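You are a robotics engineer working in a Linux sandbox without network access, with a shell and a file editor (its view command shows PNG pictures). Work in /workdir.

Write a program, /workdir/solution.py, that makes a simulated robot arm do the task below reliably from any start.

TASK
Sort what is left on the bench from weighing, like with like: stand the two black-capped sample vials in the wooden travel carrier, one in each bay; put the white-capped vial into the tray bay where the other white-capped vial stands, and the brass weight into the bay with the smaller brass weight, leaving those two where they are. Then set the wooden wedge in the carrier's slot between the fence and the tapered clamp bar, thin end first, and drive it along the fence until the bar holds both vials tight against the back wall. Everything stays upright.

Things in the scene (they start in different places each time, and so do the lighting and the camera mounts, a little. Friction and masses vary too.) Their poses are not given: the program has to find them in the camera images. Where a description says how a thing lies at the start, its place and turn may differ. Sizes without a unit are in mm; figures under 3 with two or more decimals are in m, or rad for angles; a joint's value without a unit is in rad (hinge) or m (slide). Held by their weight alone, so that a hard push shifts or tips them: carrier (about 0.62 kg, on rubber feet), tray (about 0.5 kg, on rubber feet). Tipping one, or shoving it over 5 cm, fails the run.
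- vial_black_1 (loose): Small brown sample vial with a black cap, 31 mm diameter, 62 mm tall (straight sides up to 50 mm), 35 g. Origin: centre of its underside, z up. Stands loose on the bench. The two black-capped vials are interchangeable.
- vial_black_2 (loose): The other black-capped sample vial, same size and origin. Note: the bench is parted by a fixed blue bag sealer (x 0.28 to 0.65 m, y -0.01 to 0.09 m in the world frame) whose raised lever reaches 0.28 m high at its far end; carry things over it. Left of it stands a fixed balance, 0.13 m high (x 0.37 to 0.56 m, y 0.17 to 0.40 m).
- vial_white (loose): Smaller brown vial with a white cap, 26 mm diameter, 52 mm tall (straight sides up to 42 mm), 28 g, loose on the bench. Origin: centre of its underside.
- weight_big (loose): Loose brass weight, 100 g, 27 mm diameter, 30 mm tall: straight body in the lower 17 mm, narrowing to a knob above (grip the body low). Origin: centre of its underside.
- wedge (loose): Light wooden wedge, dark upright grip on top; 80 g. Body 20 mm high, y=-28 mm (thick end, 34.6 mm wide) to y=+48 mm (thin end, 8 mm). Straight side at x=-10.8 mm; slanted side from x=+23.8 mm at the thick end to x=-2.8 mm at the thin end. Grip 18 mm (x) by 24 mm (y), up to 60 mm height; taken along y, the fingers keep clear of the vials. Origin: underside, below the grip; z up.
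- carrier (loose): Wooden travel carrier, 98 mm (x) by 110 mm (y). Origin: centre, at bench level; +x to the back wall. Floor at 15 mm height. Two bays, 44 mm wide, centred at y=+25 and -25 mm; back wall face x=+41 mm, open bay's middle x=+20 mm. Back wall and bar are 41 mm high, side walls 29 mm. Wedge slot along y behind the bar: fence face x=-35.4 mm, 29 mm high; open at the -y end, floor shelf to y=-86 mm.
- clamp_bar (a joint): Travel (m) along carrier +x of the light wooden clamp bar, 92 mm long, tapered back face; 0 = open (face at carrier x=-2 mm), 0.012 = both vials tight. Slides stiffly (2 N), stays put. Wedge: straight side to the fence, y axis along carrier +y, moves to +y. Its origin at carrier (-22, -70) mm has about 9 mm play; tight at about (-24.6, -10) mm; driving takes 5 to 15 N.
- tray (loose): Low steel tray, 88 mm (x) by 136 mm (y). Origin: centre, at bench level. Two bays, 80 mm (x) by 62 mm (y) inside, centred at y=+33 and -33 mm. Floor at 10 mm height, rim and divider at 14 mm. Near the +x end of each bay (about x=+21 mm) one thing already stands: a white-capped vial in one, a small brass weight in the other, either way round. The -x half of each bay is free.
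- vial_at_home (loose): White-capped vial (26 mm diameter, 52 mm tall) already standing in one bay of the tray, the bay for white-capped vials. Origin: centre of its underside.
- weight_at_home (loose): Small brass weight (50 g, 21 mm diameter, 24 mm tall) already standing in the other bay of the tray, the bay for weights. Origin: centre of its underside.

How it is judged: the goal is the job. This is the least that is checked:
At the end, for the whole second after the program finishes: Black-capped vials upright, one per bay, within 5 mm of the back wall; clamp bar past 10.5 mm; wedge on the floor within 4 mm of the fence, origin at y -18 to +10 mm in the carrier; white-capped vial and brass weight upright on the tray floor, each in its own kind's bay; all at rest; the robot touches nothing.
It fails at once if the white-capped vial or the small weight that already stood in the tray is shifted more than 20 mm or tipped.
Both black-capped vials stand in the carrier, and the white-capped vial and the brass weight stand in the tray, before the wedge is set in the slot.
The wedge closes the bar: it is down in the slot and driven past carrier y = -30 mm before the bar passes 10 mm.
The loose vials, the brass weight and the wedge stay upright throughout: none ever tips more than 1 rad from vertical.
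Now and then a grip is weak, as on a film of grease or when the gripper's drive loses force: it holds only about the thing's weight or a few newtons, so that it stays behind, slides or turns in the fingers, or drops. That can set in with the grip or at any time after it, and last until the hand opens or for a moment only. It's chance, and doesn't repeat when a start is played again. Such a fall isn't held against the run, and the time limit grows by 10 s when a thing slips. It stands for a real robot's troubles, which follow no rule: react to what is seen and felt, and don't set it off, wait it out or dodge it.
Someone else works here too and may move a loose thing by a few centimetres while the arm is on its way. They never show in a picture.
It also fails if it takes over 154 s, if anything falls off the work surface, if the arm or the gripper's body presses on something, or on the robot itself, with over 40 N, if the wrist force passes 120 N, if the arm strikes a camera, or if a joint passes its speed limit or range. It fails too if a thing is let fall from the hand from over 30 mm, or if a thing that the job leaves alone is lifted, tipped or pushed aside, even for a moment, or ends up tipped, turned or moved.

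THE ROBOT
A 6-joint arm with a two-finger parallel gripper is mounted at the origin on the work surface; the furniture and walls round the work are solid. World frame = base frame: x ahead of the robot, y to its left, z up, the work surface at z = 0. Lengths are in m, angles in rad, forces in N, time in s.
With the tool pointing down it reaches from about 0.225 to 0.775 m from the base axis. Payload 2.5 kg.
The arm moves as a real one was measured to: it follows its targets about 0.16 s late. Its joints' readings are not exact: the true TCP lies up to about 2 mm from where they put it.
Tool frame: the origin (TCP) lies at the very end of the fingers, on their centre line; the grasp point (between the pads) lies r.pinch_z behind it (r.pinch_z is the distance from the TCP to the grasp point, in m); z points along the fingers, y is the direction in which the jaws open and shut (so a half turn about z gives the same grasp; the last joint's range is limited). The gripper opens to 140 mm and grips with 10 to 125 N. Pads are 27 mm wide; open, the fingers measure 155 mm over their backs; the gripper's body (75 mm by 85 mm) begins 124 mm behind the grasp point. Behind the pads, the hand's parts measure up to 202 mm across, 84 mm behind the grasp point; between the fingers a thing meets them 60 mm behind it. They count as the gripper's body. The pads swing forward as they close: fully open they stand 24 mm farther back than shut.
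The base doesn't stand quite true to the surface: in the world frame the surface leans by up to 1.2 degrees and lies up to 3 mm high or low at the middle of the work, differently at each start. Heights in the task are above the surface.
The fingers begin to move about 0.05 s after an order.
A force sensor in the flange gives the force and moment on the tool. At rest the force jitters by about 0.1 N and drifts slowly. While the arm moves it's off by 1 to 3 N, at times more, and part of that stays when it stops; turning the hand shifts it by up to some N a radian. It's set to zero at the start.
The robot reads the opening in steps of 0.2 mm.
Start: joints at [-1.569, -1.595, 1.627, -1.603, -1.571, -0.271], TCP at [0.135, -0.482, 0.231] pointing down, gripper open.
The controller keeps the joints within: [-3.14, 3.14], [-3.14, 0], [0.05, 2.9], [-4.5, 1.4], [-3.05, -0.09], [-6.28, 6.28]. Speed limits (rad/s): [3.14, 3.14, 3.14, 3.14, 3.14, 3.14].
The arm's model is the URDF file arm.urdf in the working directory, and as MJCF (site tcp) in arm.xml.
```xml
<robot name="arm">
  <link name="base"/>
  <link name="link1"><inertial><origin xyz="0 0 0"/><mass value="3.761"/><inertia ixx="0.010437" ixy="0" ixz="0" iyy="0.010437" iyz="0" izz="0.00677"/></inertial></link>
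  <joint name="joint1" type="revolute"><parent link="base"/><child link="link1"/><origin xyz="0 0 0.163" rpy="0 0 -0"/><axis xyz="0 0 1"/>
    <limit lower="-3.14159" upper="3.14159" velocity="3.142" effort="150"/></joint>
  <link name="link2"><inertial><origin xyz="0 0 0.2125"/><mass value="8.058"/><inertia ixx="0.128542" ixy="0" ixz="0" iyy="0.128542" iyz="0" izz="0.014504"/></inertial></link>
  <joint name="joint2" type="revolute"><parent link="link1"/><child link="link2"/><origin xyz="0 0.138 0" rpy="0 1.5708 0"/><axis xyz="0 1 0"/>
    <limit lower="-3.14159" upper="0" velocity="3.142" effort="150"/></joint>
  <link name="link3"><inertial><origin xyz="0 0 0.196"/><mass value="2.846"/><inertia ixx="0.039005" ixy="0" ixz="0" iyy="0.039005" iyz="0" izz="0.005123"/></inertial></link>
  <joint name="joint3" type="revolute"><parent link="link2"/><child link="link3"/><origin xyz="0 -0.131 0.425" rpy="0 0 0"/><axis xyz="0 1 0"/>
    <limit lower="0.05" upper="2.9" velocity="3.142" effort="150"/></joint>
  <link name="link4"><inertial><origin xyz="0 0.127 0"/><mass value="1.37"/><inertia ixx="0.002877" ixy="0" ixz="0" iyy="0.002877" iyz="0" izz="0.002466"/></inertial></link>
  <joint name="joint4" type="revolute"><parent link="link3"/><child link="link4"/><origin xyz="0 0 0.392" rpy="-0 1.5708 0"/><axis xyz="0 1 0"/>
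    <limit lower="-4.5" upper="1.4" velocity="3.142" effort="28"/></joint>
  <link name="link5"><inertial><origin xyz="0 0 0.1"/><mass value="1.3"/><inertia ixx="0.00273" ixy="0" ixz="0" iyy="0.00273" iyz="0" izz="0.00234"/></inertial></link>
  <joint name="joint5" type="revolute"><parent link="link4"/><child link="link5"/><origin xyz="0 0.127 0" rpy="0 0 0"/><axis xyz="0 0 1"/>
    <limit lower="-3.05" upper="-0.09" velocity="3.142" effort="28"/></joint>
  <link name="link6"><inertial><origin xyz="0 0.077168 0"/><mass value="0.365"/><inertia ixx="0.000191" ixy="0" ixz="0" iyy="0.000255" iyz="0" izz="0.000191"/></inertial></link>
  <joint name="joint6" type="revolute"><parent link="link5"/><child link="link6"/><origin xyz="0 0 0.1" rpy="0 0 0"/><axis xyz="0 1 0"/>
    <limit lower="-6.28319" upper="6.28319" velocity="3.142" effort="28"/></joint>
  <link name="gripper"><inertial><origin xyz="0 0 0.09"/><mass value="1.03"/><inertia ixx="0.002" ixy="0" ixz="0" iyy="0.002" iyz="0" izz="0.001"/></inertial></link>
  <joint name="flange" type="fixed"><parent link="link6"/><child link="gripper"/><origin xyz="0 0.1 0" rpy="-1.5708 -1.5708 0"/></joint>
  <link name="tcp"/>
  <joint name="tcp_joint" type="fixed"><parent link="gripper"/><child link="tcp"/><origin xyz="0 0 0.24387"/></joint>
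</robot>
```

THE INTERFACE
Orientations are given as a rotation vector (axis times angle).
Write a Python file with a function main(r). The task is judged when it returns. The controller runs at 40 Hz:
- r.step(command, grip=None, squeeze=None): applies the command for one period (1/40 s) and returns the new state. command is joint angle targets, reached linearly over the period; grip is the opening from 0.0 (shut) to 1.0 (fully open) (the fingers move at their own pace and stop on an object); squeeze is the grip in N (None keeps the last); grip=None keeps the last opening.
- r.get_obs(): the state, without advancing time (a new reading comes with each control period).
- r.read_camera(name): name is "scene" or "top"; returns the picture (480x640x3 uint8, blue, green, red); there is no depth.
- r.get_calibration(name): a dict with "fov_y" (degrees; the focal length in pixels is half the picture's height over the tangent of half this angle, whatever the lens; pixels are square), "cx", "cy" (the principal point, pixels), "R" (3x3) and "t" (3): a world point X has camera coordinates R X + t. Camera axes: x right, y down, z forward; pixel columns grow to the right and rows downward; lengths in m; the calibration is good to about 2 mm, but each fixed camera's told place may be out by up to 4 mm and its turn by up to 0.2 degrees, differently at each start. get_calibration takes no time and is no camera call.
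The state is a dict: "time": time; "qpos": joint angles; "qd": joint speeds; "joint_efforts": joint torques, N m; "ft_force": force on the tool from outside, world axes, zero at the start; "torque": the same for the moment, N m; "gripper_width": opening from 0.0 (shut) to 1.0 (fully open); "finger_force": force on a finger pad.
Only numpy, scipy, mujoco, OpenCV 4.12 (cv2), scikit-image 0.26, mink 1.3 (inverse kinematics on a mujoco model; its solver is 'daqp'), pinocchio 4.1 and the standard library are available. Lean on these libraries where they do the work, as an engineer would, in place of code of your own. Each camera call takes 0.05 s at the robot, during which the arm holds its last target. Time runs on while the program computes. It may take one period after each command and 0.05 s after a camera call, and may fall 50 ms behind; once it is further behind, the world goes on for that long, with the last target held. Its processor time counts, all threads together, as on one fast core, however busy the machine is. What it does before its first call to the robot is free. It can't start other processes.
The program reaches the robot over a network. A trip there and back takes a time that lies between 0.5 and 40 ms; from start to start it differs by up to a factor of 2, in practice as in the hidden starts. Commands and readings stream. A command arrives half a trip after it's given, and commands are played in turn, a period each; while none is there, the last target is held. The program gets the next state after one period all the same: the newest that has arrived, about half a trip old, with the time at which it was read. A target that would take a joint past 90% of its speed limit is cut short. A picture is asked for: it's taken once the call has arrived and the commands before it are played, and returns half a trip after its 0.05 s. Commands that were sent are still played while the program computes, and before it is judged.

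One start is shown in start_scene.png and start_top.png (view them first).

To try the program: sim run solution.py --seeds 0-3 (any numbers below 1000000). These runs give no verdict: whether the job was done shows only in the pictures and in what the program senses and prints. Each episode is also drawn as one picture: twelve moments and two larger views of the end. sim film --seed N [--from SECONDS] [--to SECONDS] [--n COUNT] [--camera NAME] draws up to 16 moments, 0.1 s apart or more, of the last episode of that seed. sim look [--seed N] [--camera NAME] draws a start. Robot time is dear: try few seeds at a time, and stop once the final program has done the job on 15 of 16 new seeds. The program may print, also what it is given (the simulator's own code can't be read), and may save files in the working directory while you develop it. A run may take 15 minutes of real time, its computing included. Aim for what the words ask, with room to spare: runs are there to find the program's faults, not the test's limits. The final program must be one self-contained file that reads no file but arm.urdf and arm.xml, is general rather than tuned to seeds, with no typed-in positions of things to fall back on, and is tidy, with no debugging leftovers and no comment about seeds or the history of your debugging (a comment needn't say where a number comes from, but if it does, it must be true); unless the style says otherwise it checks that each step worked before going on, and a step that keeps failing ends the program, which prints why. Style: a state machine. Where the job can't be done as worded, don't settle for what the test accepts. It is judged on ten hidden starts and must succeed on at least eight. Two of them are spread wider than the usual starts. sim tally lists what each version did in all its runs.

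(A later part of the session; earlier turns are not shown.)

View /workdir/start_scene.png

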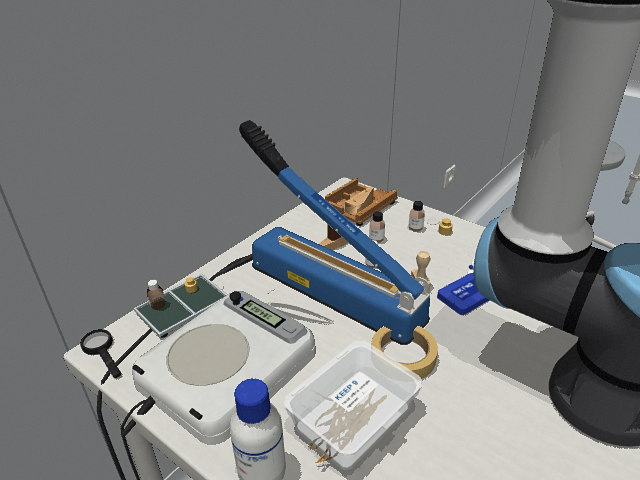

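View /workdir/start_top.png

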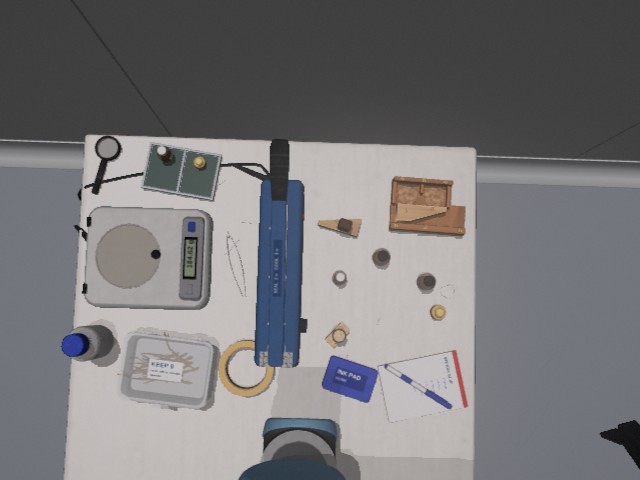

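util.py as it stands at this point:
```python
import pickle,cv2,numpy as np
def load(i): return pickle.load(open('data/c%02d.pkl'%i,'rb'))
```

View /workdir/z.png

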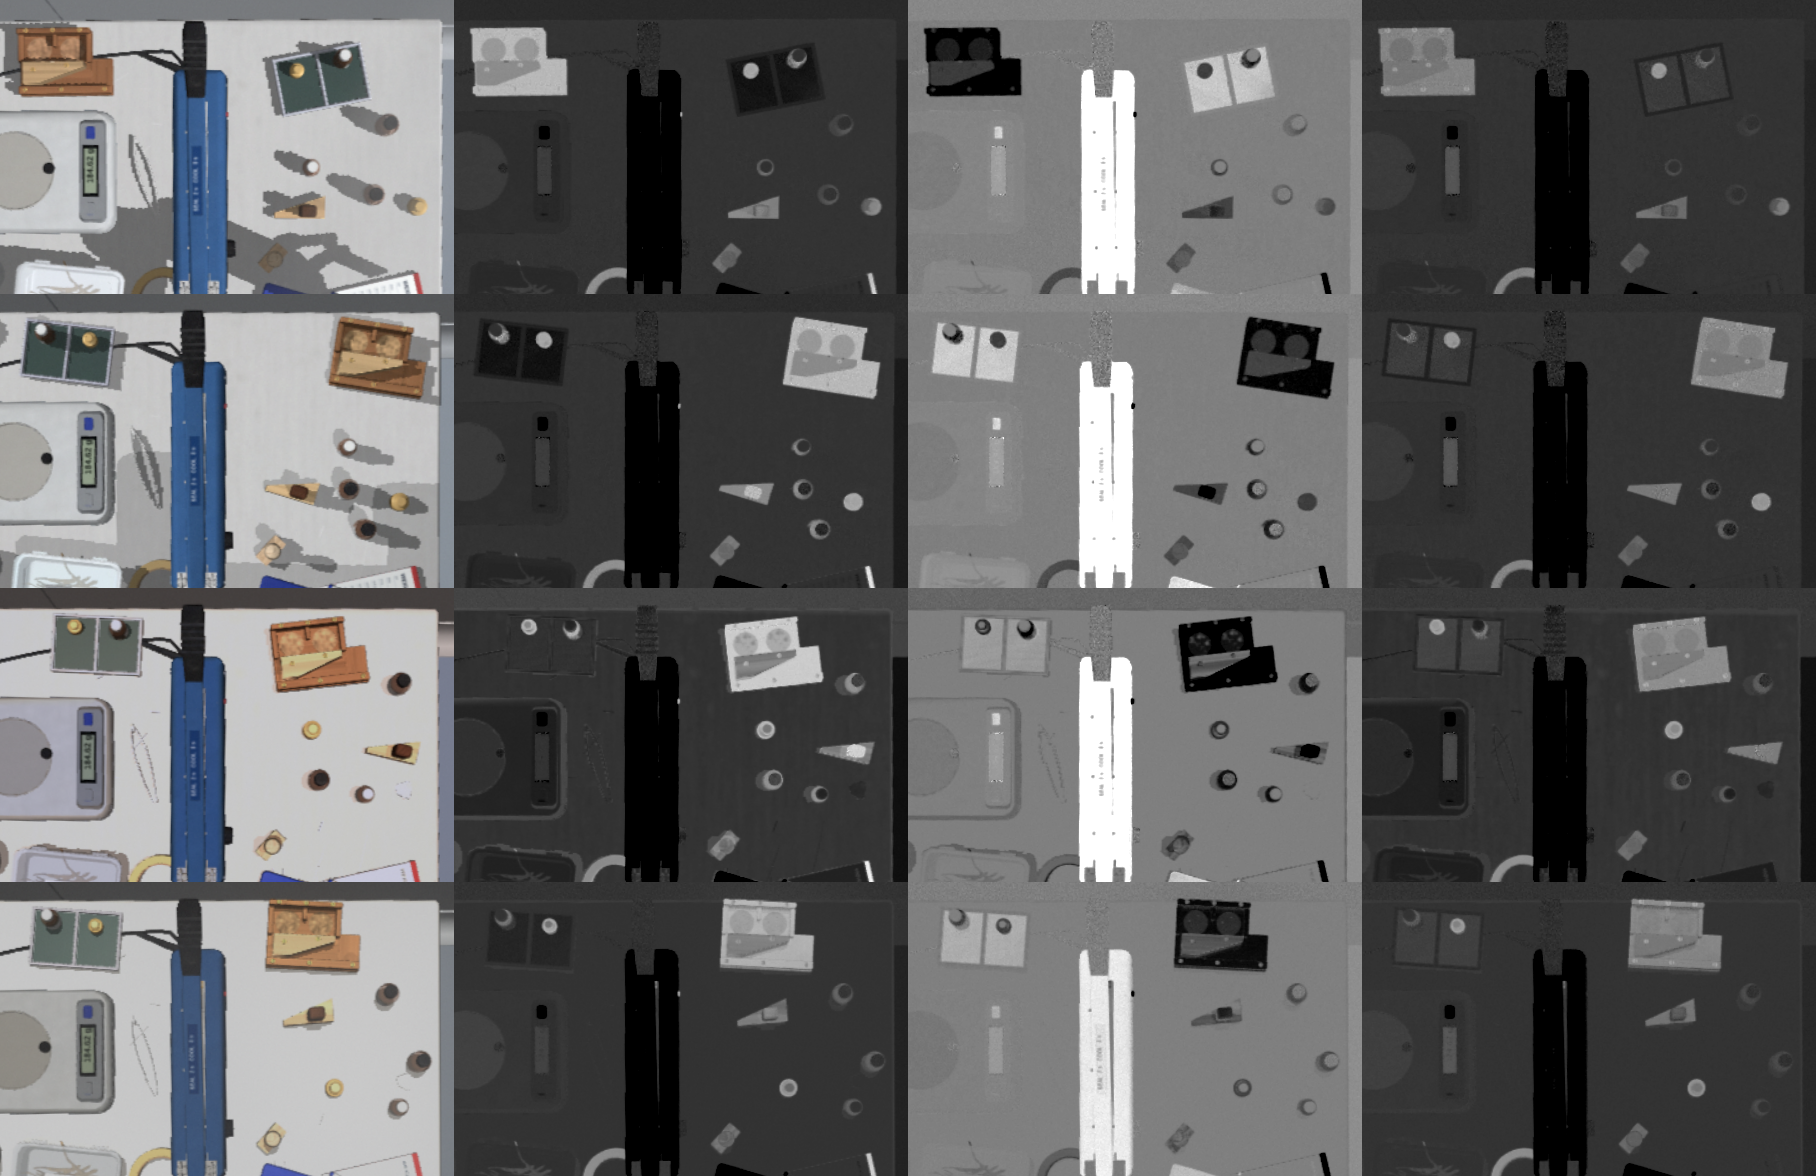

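```bash
cd /workdir; cat > vis.py <<'E'
import cv2
import numpy as np
from scipy import ndimage, optimize
from scipy.spatial.transform import Rotation
from dataclasses import dataclass
cv2.setNumThreads(1)
MM = 1e-3

# ---------------------------------------------------------------- geometry

def turn(yaw):
    c, s = np.cos(yaw), np.sin(yaw)
    return np.array([[c, -s], [s, c]])


def wrap(angle, period=2 * np.pi):
    return (angle + period / 2) % period - period / 2


def box(x0, x1, y0, y1):
    return np.array([(x0, y0), (x1, y0), (x1, y1), (x0, y1)]) * MM


def circle(radius, n=24):
    a = np.arange(n) * 2 * np.pi / n
    return radius * np.c_[np.cos(a), np.sin(a)]


@dataclass
class Pose:
    """Where a thing stands on the bench, and how well the picture agrees."""
    xy: np.ndarray
    yaw: float = 0.0
    score: float = 0.0

    def world(self, local):
        return self.xy + np.asarray(local) @ turn(self.yaw).T

    def local(self, world):
        return (np.asarray(world) - self.xy) @ turn(self.yaw)


class Outline:
    """Points along a thing's edges; across each, one image feature steps down outwards."""

    def __init__(self):
        self.parts = []

    def add(self, corners, feature, top, bottom=None, weight=1.0, closed=True):
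        """Corners run anticlockwise. Where `bottom` is given, the sides look like the top."""
        corners = np.asarray(corners)
        ends = np.roll(corners, -1, 0) if closed else corners[1:]
        points, normals = [], []
        for a, b in zip(corners, ends):
            length = np.linalg.norm(b - a)
            n = max(1, int(length / (3 * MM)))
            points += [a + (b - a) * (k + 0.5) / n for k in range(n)]
            normals += [np.array([b[1] - a[1], a[0] - b[0]]) / length] * n
        self.parts.append((np.array(points), np.array(normals), feature, top,
                           top if bottom is None else bottom, weight))
        return self


# ---------------------------------------------------------------- the things

@dataclass
class Round:
    radius: float
    height: float
    straight: float      # height of the straight side
    cap: float           # radius of the cap or knob
    grip: float          # fingertip height above the underside when held


BLACK = Round(15.5 * MM, 62 * MM, 50 * MM, 9.5 * MM, 31 * MM)
WHITE = Round(13 * MM, 52 * MM, 42 * MM, 8 * MM, 16 * MM)
WEIGHT = Round(13.5 * MM, 30 * MM, 17 * MM, 7 * MM, 4 * MM)
SMALL_WEIGHT = Round(10.5 * MM, 24 * MM, 14 * MM, 5.5 * MM, 0.0)

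CARRIER_PLAN = np.array([(-49, -86), (0, -86), (0, -55), (49, -55), (49, 55), (-49, 55)]) * MM
BAR_PLAN = np.array([(-2, -46), (-2, 46), (-34, 46), (-34, 22), (-10, -46)]) * MM
WEDGE_PLAN = np.array([(-10.8, -28), (23.8, -28), (-2.8, 48), (-10.8, 48)]) * MM
WEDGE_GRIP_PLAN = box(-9, 9, -12, 12)
TRAY_PLAN = box(-44, 44, -68, 68)
TRAY_BAYS = [box(-40, 40, 2, 64), box(-40, 40, -64, -2)]
CARRIER_FLOOR, TRAY_FLOOR = 15 * MM, 10 * MM

CARRIER_OUTLINE = (
    Outline()
    .add(np.array([(49, -55), (49, 55)]) * MM, "tint", 41 * MM, closed=False)
    .add(np.array([(49, 55), (0, 55)]) * MM, "tint", 29 * MM, closed=False)
    .add(np.array([(0, -55), (49, -55)]) * MM, "tint", 29 * MM, closed=False)
    .add(np.array([(-35, -86), (0, -86), (0, -60)]) * MM, "tint", 15 * MM, closed=False)
    .add(np.array([(-35, 55), (-49, 55), (-49, -86), (-35, -86)]) * MM, "tint", 29 * MM, closed=False))
BAR_OUTLINE = Outline().add(BAR_PLAN, "light", 41 * MM)
WEDGE_OUTLINE = Outline().add(WEDGE_PLAN, "tint", 20 * MM)
TRAY_OUTLINE = (Outline().add(TRAY_BAYS[0], "dark", 14 * MM).add(TRAY_BAYS[1], "dark", 14 * MM))


# ---------------------------------------------------------------- vision

class Bench:
    """The work surface as a plane in the world frame, fitted to where it was felt."""
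    MIDDLE = np.array([0.5, 0.0])

    def __init__(self):
        self.touches = []
        self.plane = np.zeros(3)

    def z(self, xy):
        return (np.asarray(xy) - self.MIDDLE) @ self.plane[:2] + self.plane[2]

    def point(self, xy, height):
        xy = np.asarray(xy)
        return np.concatenate([xy, (self.z(xy) + height)[..., None]], -1)

    def add_touch(self, point):
        self.touches.append(point)
        p = np.array(self.touches)
        rows = np.c_[p[:, :2] - self.MIDDLE, np.ones(len(p))] / (0.2 * MM)
        prior = np.diag(1 / np.array([0.012, 0.012, 3 * MM]))
        self.plane = np.linalg.lstsq(np.vstack([rows, prior]),
                                     np.r_[p[:, 2] / (0.2 * MM), 0, 0, 0], rcond=None)[0]


class Camera:
    """Pinhole camera whose told pose is corrected from sightings of known points."""

    def __init__(self, cal):
        self.focal = 240 / np.tan(np.radians(cal["fov_y"]) / 2)
        self.centre = np.array([cal["cx"], cal["cy"]])
        self.told_R = np.array(cal["R"])
        self.told_place = -self.told_R.T @ np.array(cal["t"])
        self.sightings = []
        self.correct(np.zeros(6))

    def correct(self, change):
        self.place = self.told_place + change[:3]
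        self.R = self.told_R @ Rotation.from_rotvec(change[3:]).as_matrix()

    def project(self, points):
        p = (points - self.place) @ self.R.T
        return p[..., :2] / p[..., 2:] * self.focal + self.centre

    def add_sighting(self, point, pixel):
        self.sightings.append((point, pixel))
        points, pixels = map(np.array, zip(*self.sightings))
        spread = np.r_[[2.5 * MM] * 3, [np.radians(0.12)] * 3]

        def misfit(x):
            self.correct(x * spread)
            return np.r_[(self.project(points) - pixels).ravel() / 0.4, x]

        misfit(optimize.least_squares(misfit, np.zeros(6)).x)


class Grid:
    """A regular grid over the working part of the bench; rows run along x, columns along y."""

    def __init__(self, step, low=(0.26, -0.40), high=(0.76, 0.42)):
        self.step, self.low = step, np.array(low)
        self.xy = np.stack(np.meshgrid(np.arange(low[0], high[0], step),
                                       np.arange(low[1], high[1], step), indexing="ij"), -1)


FINE, COARSE = Grid(2 * MM), Grid(4 * MM)


class View:
    """One picture from above, turned into features that hardly depend on the lighting."""

    def __init__(self, image, camera, bench):
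        self.camera, self.bench = camera, bench
        image = image.astype(np.float32)
        patch = self.sample(image, bench.point(Grid(6 * MM, (0.35, -0.3), (0.68, -0.03)).xy, 0.0))
        patch = patch.reshape(-1, 3)
        low, high = np.percentile(patch.sum(1), [60, 85])
        lit = patch[(patch.sum(1) >= low) & (patch.sum(1) <= high)]
        b, g, r = cv2.split(image / np.median(lit, 0))
        light = (b + g + r) / 3
        self.features = {
            "light": light, "dark": -light, "log": np.log(light + 0.05), "tint": r - b,
            "warm": (r - b) / (r + b + 0.1), "yellow": (g - b) / (g + b + 0.1),
            "green": (g - np.maximum(r, b)) / (g + r + 0.1)}

    def sample(self, image, points):
        uv = self.camera.project(points).astype(np.float32)
        return cv2.remap(image, uv, None, cv2.INTER_LINEAR, borderMode=cv2.BORDER_REPLICATE)

    def plan(self, feature, height, grid):
        return self.sample(self.features[feature], self.bench.point(grid.xy, height))

    def edge_steps(self, outline, xy, yaw, base, reach):
        """Weighted steps of the features across an outline, for the poses xy (n, 2), yaw (n)."""
        R = np.moveaxis(turn(yaw), -1, 0)
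        steps = []
        for points, normals, feature, top, bottom, weight in outline.parts:
            p = xy[:, None] + np.einsum("nij,kj->nki", R, points)
            n = np.einsum("nij,kj->nki", R, normals)
            facing = ((self.camera.place[:2] - p) * n).sum(-1) > 0
            height = base + np.where(facing, bottom, top)
            uv = self.camera.project(self.bench.point(np.stack([p - reach * n, p + reach * n]), height))
            inner, outer = ndimage.map_coordinates(self.features[feature], [uv[..., 1], uv[..., 0]],
                                                   order=1, mode="nearest")
            steps.append(weight * (inner - outer))
        return np.concatenate(steps, 1)

    def fit(self, outline, pose, base=0.0, turns=True):
        """Move a rough pose, coarse to fine, until the outline sits on the picture's edges."""
        size = max(np.abs(part[0]).max() for part in outline.parts)
        moves = np.array([(i, j, k / size) for i in (0, -1, 1) for j in (0, -1, 1)
                          for k in ((0, -1, 1) if turns else (0,))])
        x = np.r_[pose.xy, pose.yaw]
        for step, reach in np.array([(2, 3), (1, 2), (0.5, 1.5), (0.2, 1.5)]) * MM:
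            for _ in range(5):
                trial = x + moves * step
                steps = self.edge_steps(outline, trial[:, :2], trial[:, 2], base, reach)
                best = np.argmax(np.tanh(steps / 0.5).mean(1))
                x = trial[best]
                if best == 0:
                    break
        return Pose(x[:2], x[2], pose.score)

    def search(self, plan, grid, polygons, yaws, around=None):
        """Best correlation of a plan view with a drawing given as (polygon, value) pairs."""
        half = int(max(np.linalg.norm(p, axis=1).max() for p, _ in polygons) / grid.step) + 2
        best = Pose(np.zeros(2), 0.0, -1.0)
        for yaw in yaws:
            drawing = np.zeros((2 * half + 1,) * 2, np.uint8)
            for polygon, value in polygons:
                cells = (polygon @ turn(yaw).T / grid.step + half)[:, ::-1]
                cv2.fillPoly(drawing, [np.round(cells * 16).astype(np.int32)], int(255 * value), cv2.LINE_AA, 4)
            drawing = drawing.astype(np.float32) / 255
            near = cv2.dilate(drawing, np.ones((5, 5))) > 0
            kernel = np.where(near, drawing - drawing[near].mean(), 0)
            match = cv2.filter2D(plan, -1, kernel / (kernel ** 2).sum(), borderType=cv2.BORDER_CONSTANT)
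            cell = np.unravel_index(np.argmax(match), match.shape)
            if match[cell] > best.score:
                best = Pose(grid.xy[cell], yaw, match[cell])
        return best

    def carrier(self):
        plan = np.clip(self.plan("warm", 25 * MM, COARSE) / 0.2, 0, 1)
        rough = self.search(plan, COARSE, [(CARRIER_PLAN, 1)], np.radians(np.arange(-60, 61, 6)))
        return self.fit(CARRIER_OUTLINE, rough)

    def tray(self):
        plan = np.clip(self.plan("green", TRAY_FLOOR, COARSE) / 0.025, 0, 1)
        rough = self.search(plan, COARSE, [(bay, 1) for bay in TRAY_BAYS], np.radians(np.arange(-60, 61, 6)))
        return self.fit(TRAY_OUTLINE, rough)

    def wedge(self, carrier):
        plan = np.clip(self.plan("warm", 20 * MM, COARSE) / 0.15, 0, 1)
        plan[inside(COARSE.xy, carrier, CARRIER_PLAN, 6*MM)] = 0
        rough = self.search(plan, COARSE, [(WEDGE_PLAN, 1)], np.radians(np.arange(-180, 180, 8)))
        return self.fit(WEDGE_OUTLINE, rough)

    def ring(self, feature, height, radius):
        """A feature at twelve points on a circle round each grid cell."""
        plan = self.plan(feature, height, FINE)
        return np.array([cv2.warpAffine(plan, np.array([[1, 0, -dy], [0, 1, -dx]]), plan.shape[::-1],
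                                        borderMode=cv2.BORDER_REPLICATE)
                         for dx, dy in circle(radius / FINE.step, 12)])

    def rounds(self, kind, base=0.0):
        top, shoulder = base + kind.height, base + kind.straight
        if kind in (BLACK, WHITE):
            cap = self.ring("log", top, 0.6 * kind.cap)
            glass = self.ring("log", shoulder, kind.radius - (1.5 if kind is BLACK else 2.5) * MM)
            step = glass - cap if kind is BLACK else cap - glass
            cap_warm = self.ring("warm", top, 0.5 * kind.cap).mean(0)
            brown = self.ring("warm", shoulder, kind.radius - 2.5 * MM).mean(0) - cap_warm
            score = np.sort(step, 0)[:6].mean(0) * np.clip(brown / 0.04, 0, 1) * (np.abs(cap_warm) < 0.1)
            outline = Outline().add(circle(kind.cap), "dark" if kind is BLACK else "light", kind.height,
                                    kind.straight + 3 * MM)
        else:
            step = (self.ring("yellow", shoulder, kind.radius - 3 * MM)
                    - np.abs(self.ring("yellow", shoulder, kind.radius + 4 * MM)))
            score = np.sort(step, 0)[:6].mean(0)
            outline = Outline().add(circle(kind.radius), "tint", kind.straight)
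        peaks = (score == ndimage.maximum_filter(score, 11)) & (score > 0.02)
        found = [Pose(xy, 0.0, s) for xy, s in zip(FINE.xy[peaks], score[peaks])]
        found.sort(key=lambda pose: -pose.score)
        return [self.fit(outline, pose, base, turns=False) for pose in found[:4]]


def inside(xy, pose, polygon, margin=0.0):
    """Which points lie within a polygon's bounding box, in the frame of a pose."""
    p = pose.local(xy)
    return ((p >= polygon.min(0) - margin) & (p <= polygon.max(0) + margin)).all(-1)
E
cat > t_vis.py <<'E'
from vis import *
from util import load
import time,pickle
res=[]
for i in range(24):
    d=load(i); t=time.process_time(); v=View(d['top'][0],Camera(d['top_cal']),Bench())
    c=v.carrier();tr=v.tray();w=v.wedge(c); t1=time.process_time()
    R={n:v.rounds(k) for n,k in (('b',BLACK),('w',WHITE),('g',WEIGHT),('s',SMALL_WEIGHT))}
    f=lambda p:'(%.0f %.0f %.0f|%.2f)'%(*p.xy*1e3,np.degrees(p.yaw),p.score)
    print(i,'%.2f %.2f'%(t1-t,time.process_time()-t1),f(c),f(tr),f(w),*[n+':'+' '.join('%.2f'%p.score for p in l) for n,l in R.items()])
    res.append((d,v,c,tr,w,R))
def rect(d,v,p,z,h,res_=.0002,base=0):
    g=np.arange(h,-h,-res_); xy=np.stack(np.meshgrid(g,g,indexing='ij'),-1)
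    return v.sample(d['top'][0].astype(np.float32),v.bench.point(p.world(xy),z))
def stack(get,z,h,r):
    im=np.mean([rect(x[0],x[1],get(x),z,h,r) for x in res],0); im=np.clip(im*1.2,0,255).astype(np.uint8)
    n=im.shape[0]
    for k in np.arange(-9,10)*.01:
        if abs(k)<h:
            a=int((h-k)/r); im[a,::6]=(255,255,0); im[::6,a]=(255,255,0)
    return cv2.resize(im,(600,600))
A=[stack(lambda x:x[2],z,.09,.0003) for z in (.015,.029,.041)]
B=[stack(lambda x:x[4],.02,.06,.0002),stack(lambda x:x[4],.06,.06,.0002),stack(lambda x:x[3],.014,.09,.0003)]
C=[stack(lambda x:x[5]['b'][0],.062,.03,.0001),stack(lambda x:x[5]['w'][0],.052,.03,.0001),stack(lambda x:x[5]['g'][0],.017,.03,.0001)]
cv2.imwrite('z.png',np.vstack([np.hstack(A),np.hstack(B),np.hstack(C)]))
E
python3 t_vis.py
```

View /workdir/z.png

```text
0 0.19 0.24 (625 -108 -12|0.97) (647 231 5|0.31) (391 -280 -11|0.91) b:0.99 0.64 0.55 0.21 w:0.72 0.47 0.20 0.18 g:0.18 0.11 0.03 0.03 s:0.16 0.11 0.05 0.05
1 0.19 0.24 (624 230 10|0.96) (605 -215 -2|0.33) (394 -270 2|0.95) b:0.91 0.72 0.61 0.32 w:0.67 0.27 0.24 0.20 g:0.18 0.12 0.04 0.03 s:0.16 0.10 0.05 0.04
2 0.18 0.22 (625 -237 -10|0.96) (636 205 -10|0.37) (458 -245 17|0.88) b:0.66 0.65 0.60 0.39 w:0.63 0.58 0.24 0.20 g:0.18 0.11 0.04 0.03 s:0.16 0.10 0.05 0.05
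3 0.19 0.25 (624 227 1|0.94) (614 -190 -8|0.25) (483 -188 6|0.95) b:0.87 0.54 0.43 0.22 w:0.58 0.57 0.15 0.15 g:0.17 0.11 0.03 0.03 s:0.16 0.06 0.06 0.05
4 0.18 0.27 (621 210 -6|0.94) (620 -223 -11|0.75) (545 -105 26|0.89) b:0.86 0.65 0.62 0.16 w:0.48 0.38 0.18 0.15 g:0.20 0.12 0.04 0.04 s:0.17 0.10 0.07 0.06
5 0.21 0.24 (600 -199 -10|0.96) (630 189 -8|0.77) (439 -160 -6|0.94) b:0.83 0.67 0.66 0.20 w:0.50 0.33 0.12 0.07 g:0.21 0.11 0.04 0.03 s:0.17 0.10 0.06 0.04
6 0.18 0.25 (643 -115 -3|0.91) (640 231 -4|0.71) (521 -133 5|0.88) b:0.42 0.42 0.35 0.15 w:0.37 0.31 0.09 0.06 g:0.16 0.10 0.04 0.04 s:0.15 0.08 0.06 0.06
7 0.21 0.26 (631 208 -7|0.99) (622 -155 7|0.40) (448 -234 -17|0.96) b:0.88 0.52 0.44 0.21 w:0.62 0.59 0.48 0.26 g:0.19 0.11 0.05 0.03 s:0.17 0.07 0.06 0.05
8 0.21 0.26 (620 -124 6|0.94) (640 199 -3|0.71) (474 -259 -13|0.90) b:0.68 0.64 0.45 0.22 w:0.54 0.43 0.16 0.14 g:0.19 0.11 0.04 0.03 s:0.16 0.09 0.06 0.05
9 0.18 0.23 (643 248 7|0.93) (636 -121 10|0.80) (365 -257 28|0.91) b:0.87 0.65 0.65 0.16 w:0.47 0.35 0.27 0.24 g:0.19 0.10 0.04 0.03 s:0.15 0.09 0.06 0.06
10 0.17 0.21 (623 -197 -8|0.98) (634 216 8|0.24) (462 -131 -11|0.86) b:0.56 0.46 0.32 0.18 w:0.43 0.29 0.13 0.12 g:0.16 0.10 0.03 0.03 s:0.15 0.08 0.05 0.04
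11 0.18 0.24 (616 -92 -11|0.96) (621 246 -8|0.44) (529 -249 -14|0.98) b:0.96 0.76 0.73 0.33 w:0.71 0.52 0.24 0.10 g:0.19 0.11 0.03 0.03 s:0.15 0.10 0.04 0.04
12 0.16 0.24 (629 225 -8|0.90) (549 -202 -9|0.68) (553 -76 41|0.87) b:0.94 0.70 0.60 0.28 w:0.60 0.45 0.32 0.25 g:0.18 0.10 0.04 0.03 s:0.16 0.07 0.05 0.05
13 0.19 0.25 (629 274 -6|0.97) (618 -132 -12|0.25) (411 -153 32|0.86) b:0.37 0.35 0.16 0.16 w:0.61 0.29 0.23 0.19 g:0.15 0.09 0.03 0.02 s:0.14 0.07 0.05 0.05
14 0.21 0.26 (630 239 8|0.96) (600 -97 5|0.39) (385 -161 -51|0.91) b:0.97 0.61 0.56 0.21 w:0.67 0.33 0.19 0.17 g:0.17 0.11 0.03 0.03 s:0.16 0.07 0.04 0.04
15 0.20 0.25 (534 -169 -11|0.94) (633 223 -4|0.78) (407 -176 21|0.83) b:0.37 0.33 0.27 0.18 w:0.44 0.22 0.11 0.08 g:0.16 0.09 0.04 0.02 s:0.15 0.06 0.06 0.05
16 0.17 0.27 (637 201 -3|0.90) (544 -113 8|0.84) (357 -222 -10|0.91) b:0.91 0.59 0.56 0.25 w:0.74 0.46 0.14 0.13 g:0.20 0.09 0.04 0.04 s:0.17 0.08 0.06 0.05
17 0.21 0.25 (622 -97 -2|0.94) (642 203 2|0.24) (443 -278 21|0.82) b:0.43 0.35 0.18 0.16 w:0.53 0.35 0.14 0.13 g:0.14 0.09 0.03 0.02 s:0.14 0.09 0.05 0.04
18 0.18 0.25 (639 239 -10|0.95) (628 -202 2|0.38) (483 -270 -10|0.89) b:1.04 0.63 0.45 0.22 w:0.88 0.56 0.18 0.16 g:0.18 0.12 0.04 0.03 s:0.15 0.08 0.05 0.05
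19 0.17 0.23 (629 211 -10|0.95) (625 -91 1|0.30) (540 -248 5|0.97) b:0.59 0.55 0.21 0.21 w:0.58 0.45 0.23 0.17 g:0.17 0.12 0.03 0.03 s:0.17 0.08 0.04 0.04
20 0.16 0.23 (626 258 0|0.95) (604 -145 12|0.41) (404 -119 -1|0.87) b:1.04 0.53 0.28 0.24 w:0.66 0.32 0.15 0.13 g:0.11 0.08 0.03 0.02 s:0.17 0.05 0.05 0.04
21 0.17 0.27 (518 -212 -9|0.97) (639 254 -9|0.26) (538 -97 13|0.85) b:0.71 0.43 0.18 0.15 w:0.64 0.32 0.13 0.06 g:0.14 0.08 0.03 0.03 s:0.14 0.09 0.05 0.04
22 0.20 0.26 (630 213 3|0.93) (596 -218 8|0.78) (482 -281 2|0.90) b:0.76 0.56 0.44 0.36 w:0.71 0.35 0.24 0.24 g:0.19 0.11 0.04 0.03 s:0.17 0.09 0.06 0.06
23 0.21 0.26 (628 -216 -9|0.95) (637 244 -7|0.46) (423 -106 -17|0.93) b:0.96 0.69 0.67 0.28 w:0.67 0.48 0.17 0.15 g:0.18 0.12 0.04 0.03 s:0.15 0.08 0.05 0.04
```

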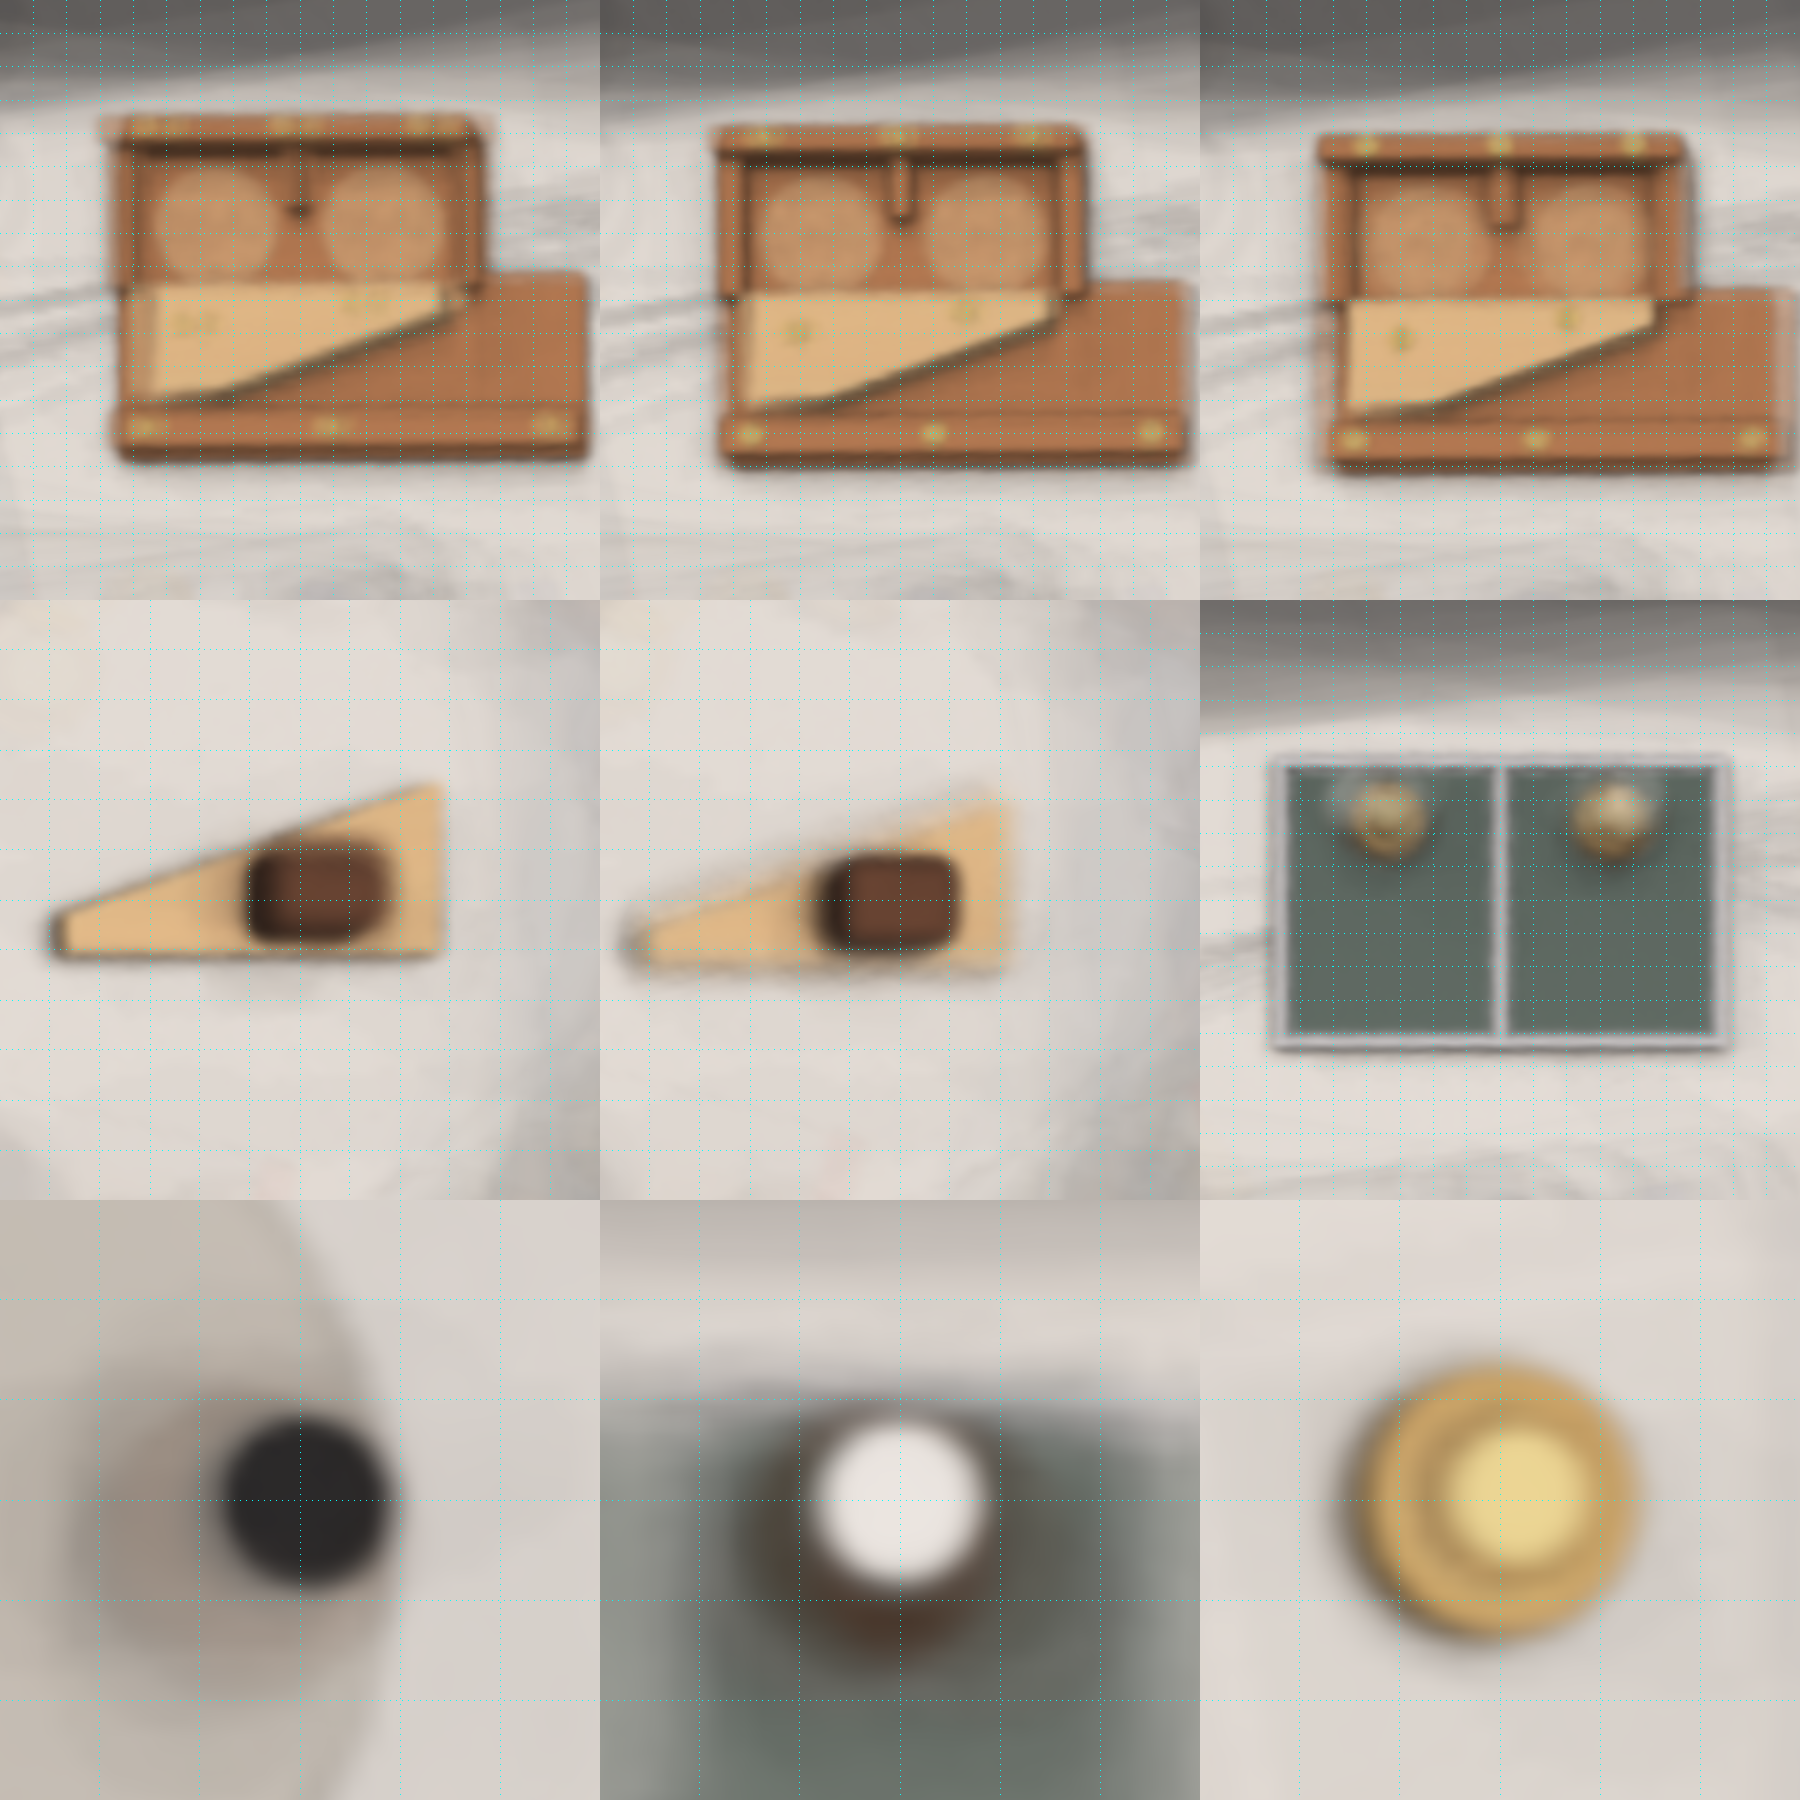

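```bash
cd /workdir; cat > exp2.py <<'E'
import numpy as np, cv2, pickle, mujoco, mink, time
from scipy.spatial.transform import Rotation as Rot
m=mujoco.MjModel.from_xml_path('arm.xml'); cfg=mink.Configuration(m); task=mink.FrameTask('tcp','site',1.,0.3)
def fk(q):
    cfg.update(q); T=cfg.get_transform_frame_to_world('tcp','site'); return T.translation().copy(),T.rotation().as_matrix()
def ik(q,p,R):
    cfg.update(q); task.set_target(mink.SE3.from_rotation_and_translation(mink.SO3.from_matrix(R),p))
    for _ in range(3):
        cfg.integrate_inplace(mink.solve_ik(cfg,[task],1.,'daqp',damping=1e-8),1.)
    return cfg.q.copy()
def rot(yaw,tx=0,ty=0): return (Rot.from_rotvec([tx,ty,0])*Rot.from_euler('z',yaw)).as_matrix()@np.diag([1,-1,-1.])
def main(r):
    o=r.get_obs(); S={'q':o['qpos'].copy()}; p,R=fk(S['q'])
    S['x']=np.r_[p,np.arctan2(R[1,0],R[0,0]),0,0]; pics=[]
    def step(x,**k):
        S['x']=x; S['q']=ik(S['q'],x[:3],rot(*x[3:])); return r.step(S['q'],**k)
    def move(x,T,w=16,**k):
        x=np.array(x,float);a=S['x'].copy();n=int(T*40)
        for i in range(1,n+1):
            s=i/n; step(a+(x-a)*(10*s**3-15*s**4+6*s**5),**k)
        for i in range(w): o=step(x)
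    def pic():
        o=r.get_obs(); pics.append((r.read_camera('top'),r.read_camera('scene'),o,fk(o['qpos'])))
    y=-np.pi/2
    move([.4,-.24,.11,y,.5,0],1.5,grip=0); pic()
    for p in ([.52,-.25],[.62,-.25],[.62,-.06],[.5,-.08],[.4,-.08]):
        move([*p,.11,y,.5,0],.8); pic()
    move([.4,-.08,.25,y,0,0],.8,0); move([.42,.22,.25,y,0,-.5],1.3);pic()
    move([.62,.22,.16,y,0,-.5],1.);pic()
    move([.62,.3,.16,y,0,-.5],.7);pic()
    pickle.dump((pics,r.get_calibration('top'),r.get_calibration('scene')),open('data/exp2_%d.pkl'%time.time_ns(),'wb'))
E
sim run exp2.py --seeds 3,20 ; cat > t2.py <<'E'
from vis import *
from util import *
import glob
for i in (1,5,8):
  g=np.mean(load(i)['top'],(0,3))
  for name,rows,c0,c1 in (('R',range(170,470,4),455,510),('L',range(160,300,4),55,100)):
    P=[]
    for y in rows:
        d=np.abs(np.diff(g[y,c0:c1]));k=np.argmax(d[1:-1])+1;P.append((y,c0+(d[k-1:k+2]@np.arange(k-1,k+2))/d[k-1:k+2].sum()))
    P=np.array(P)
    o=optimize.least_squares(lambda c:np.polyval(c,(P[:,0]-P[:,0].mean())/150)-P[:,1],[0,0,np.median(P[:,1])],loss='soft_l1',f_scale=.3);print(i,name,o.x,np.median(abs(o.fun)))
T=[]
for f in sorted(glob.glob('data/exp2_*')):
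    pics,ct,cs=pickle.load(open(f,'rb'));cam=Camera(ct);row=[]
    for im,_,o,(p,R) in pics:
        pts=np.array([p+R@[a*.0135,b*.0075,c] for a in(-1,1) for b in(-1,1) for c in (0,-.03)]);uv=cam.project(pts);c=cam.project(p).astype(int)
        z=cv2.resize(im[c[1]-25:c[1]+25,c[0]-25:c[0]+25],None,fx=4,fy=4,interpolation=cv2.INTER_CUBIC)
        for q in uv: cv2.circle(z,tuple(((q-c+25.5)*4).astype(int).tolist()),1,(0,0,255),-1)
        row.append(z)
    T.append(np.hstack(row))
    T.append(cv2.resize(np.hstack([pics[k][0] for k in (0,4,7)]),(1800,450)))
cv2.imwrite('z.png',np.vstack(T))
E
python3 t2.py
```

View /workdir/z.png

```text
seed 3: ran (15.27 s)
  peaks (forces smoothed over 0.04 s; joint_speed as a share of its limit): {'wrist_N': 2.0, 'joint_speed': 0.41}; upsets: ['vial_black_1 was moved 25 mm at 2.5 s']
seed 20: ran (15.24 s)
  peaks (forces smoothed over 0.04 s; joint_speed as a share of its limit): {'wrist_N': 2.01, 'joint_speed': 0.41}; upsets: ['vial_black_1 was moved 26 mm at 2.5 s']
seed 3 drawn, picture: /workdir/pics/film_29_3.png
seed 20 drawn, picture: /workdir/pics/film_29_20.png
2 run
1 R [  0.6627342    6.04670955 479.05406195] 0.9565031058575642
1 L [40.23455348 -6.07263448 86.24881248] 2.267110037358961
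5 R [-5.54458178e-03  7.73902573e+00  4.81274522e+02] 0.23621471213692757
5 L [  7.47988354 -14.82318899  87.04885377] 3.9741109000606087
8 R [9.60110557e-02 7.84792169e+00 4.80211666e+02] 0.2566928169254652
8 L [24.96423562  4.06502608 86.34335602] 1.5179411287223132
```

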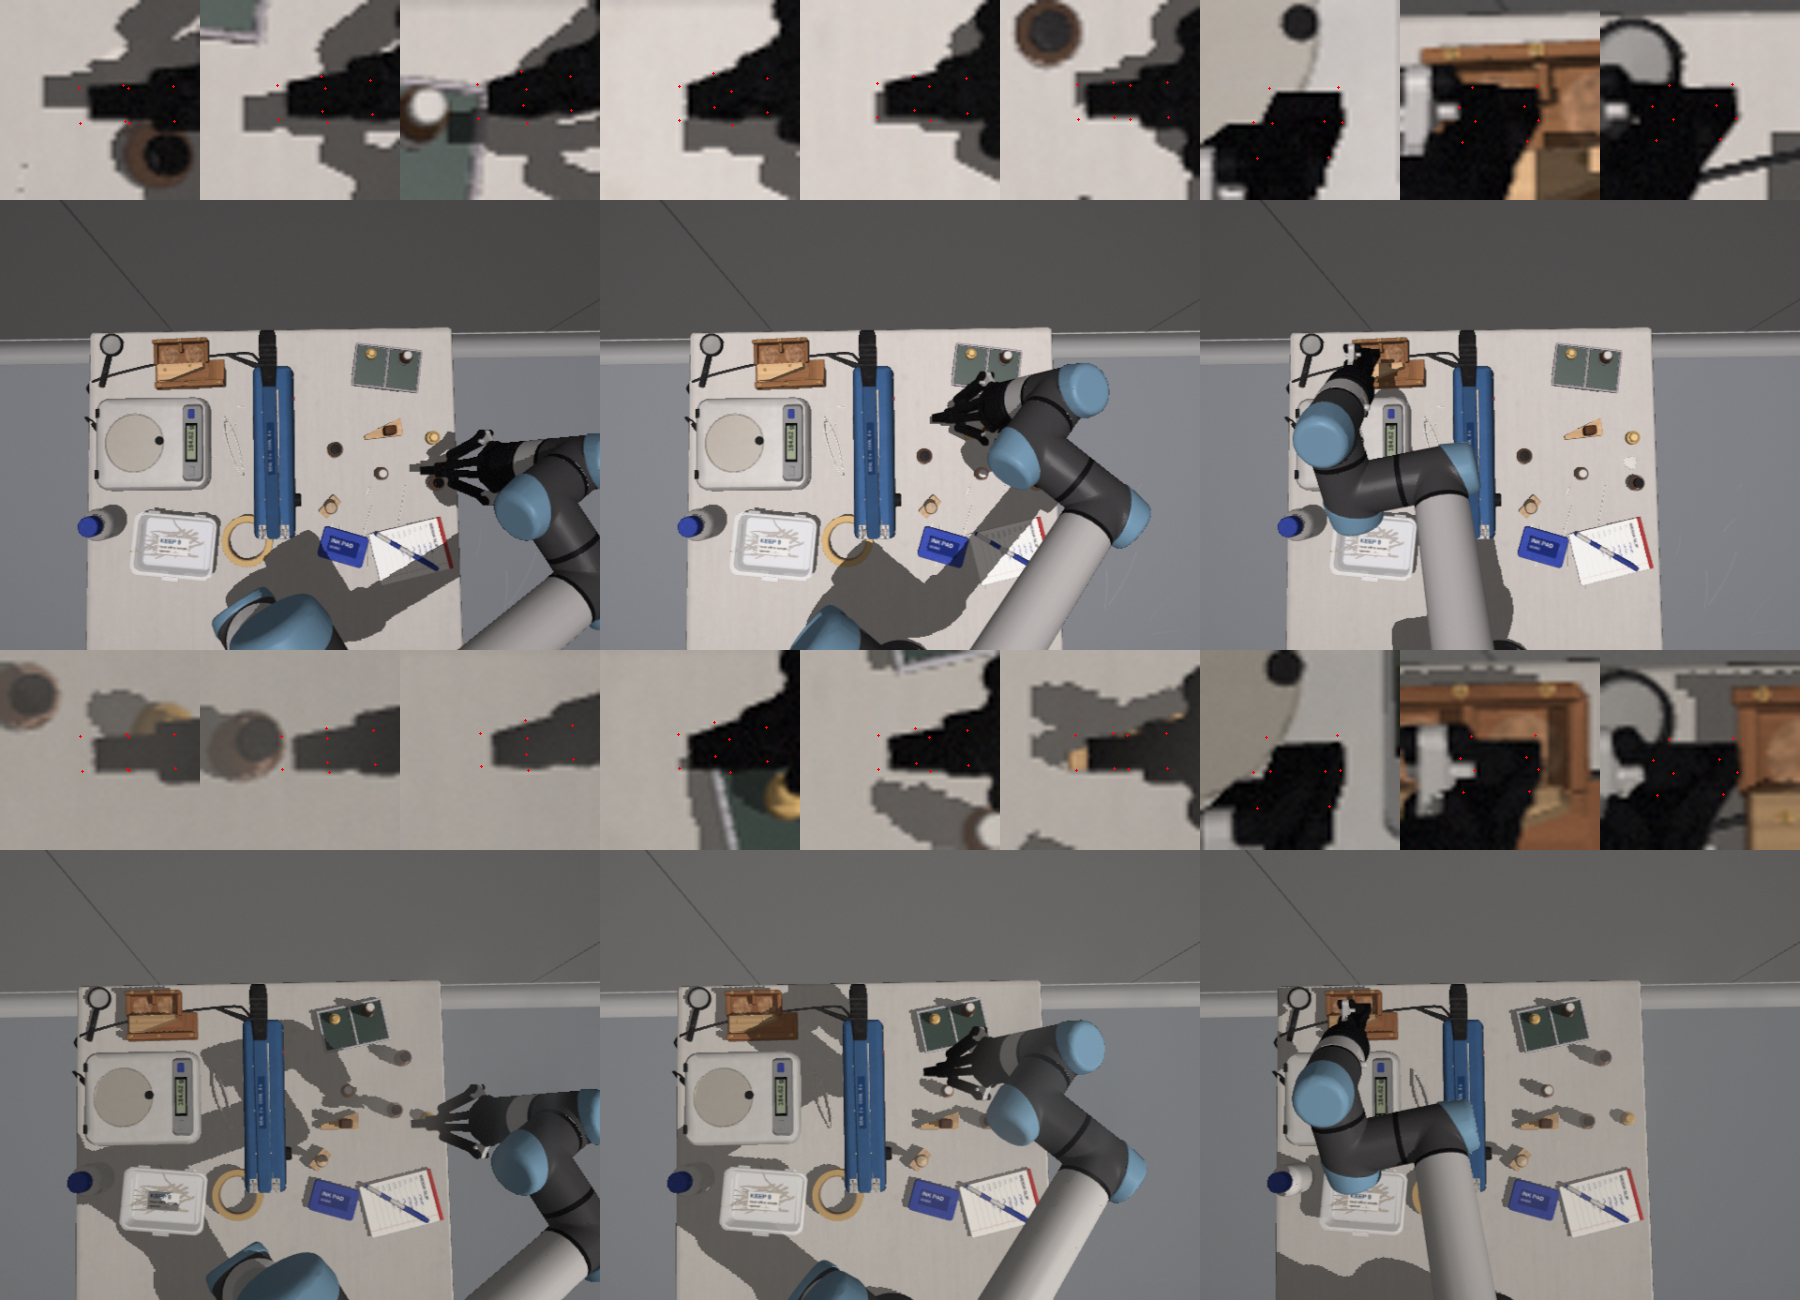

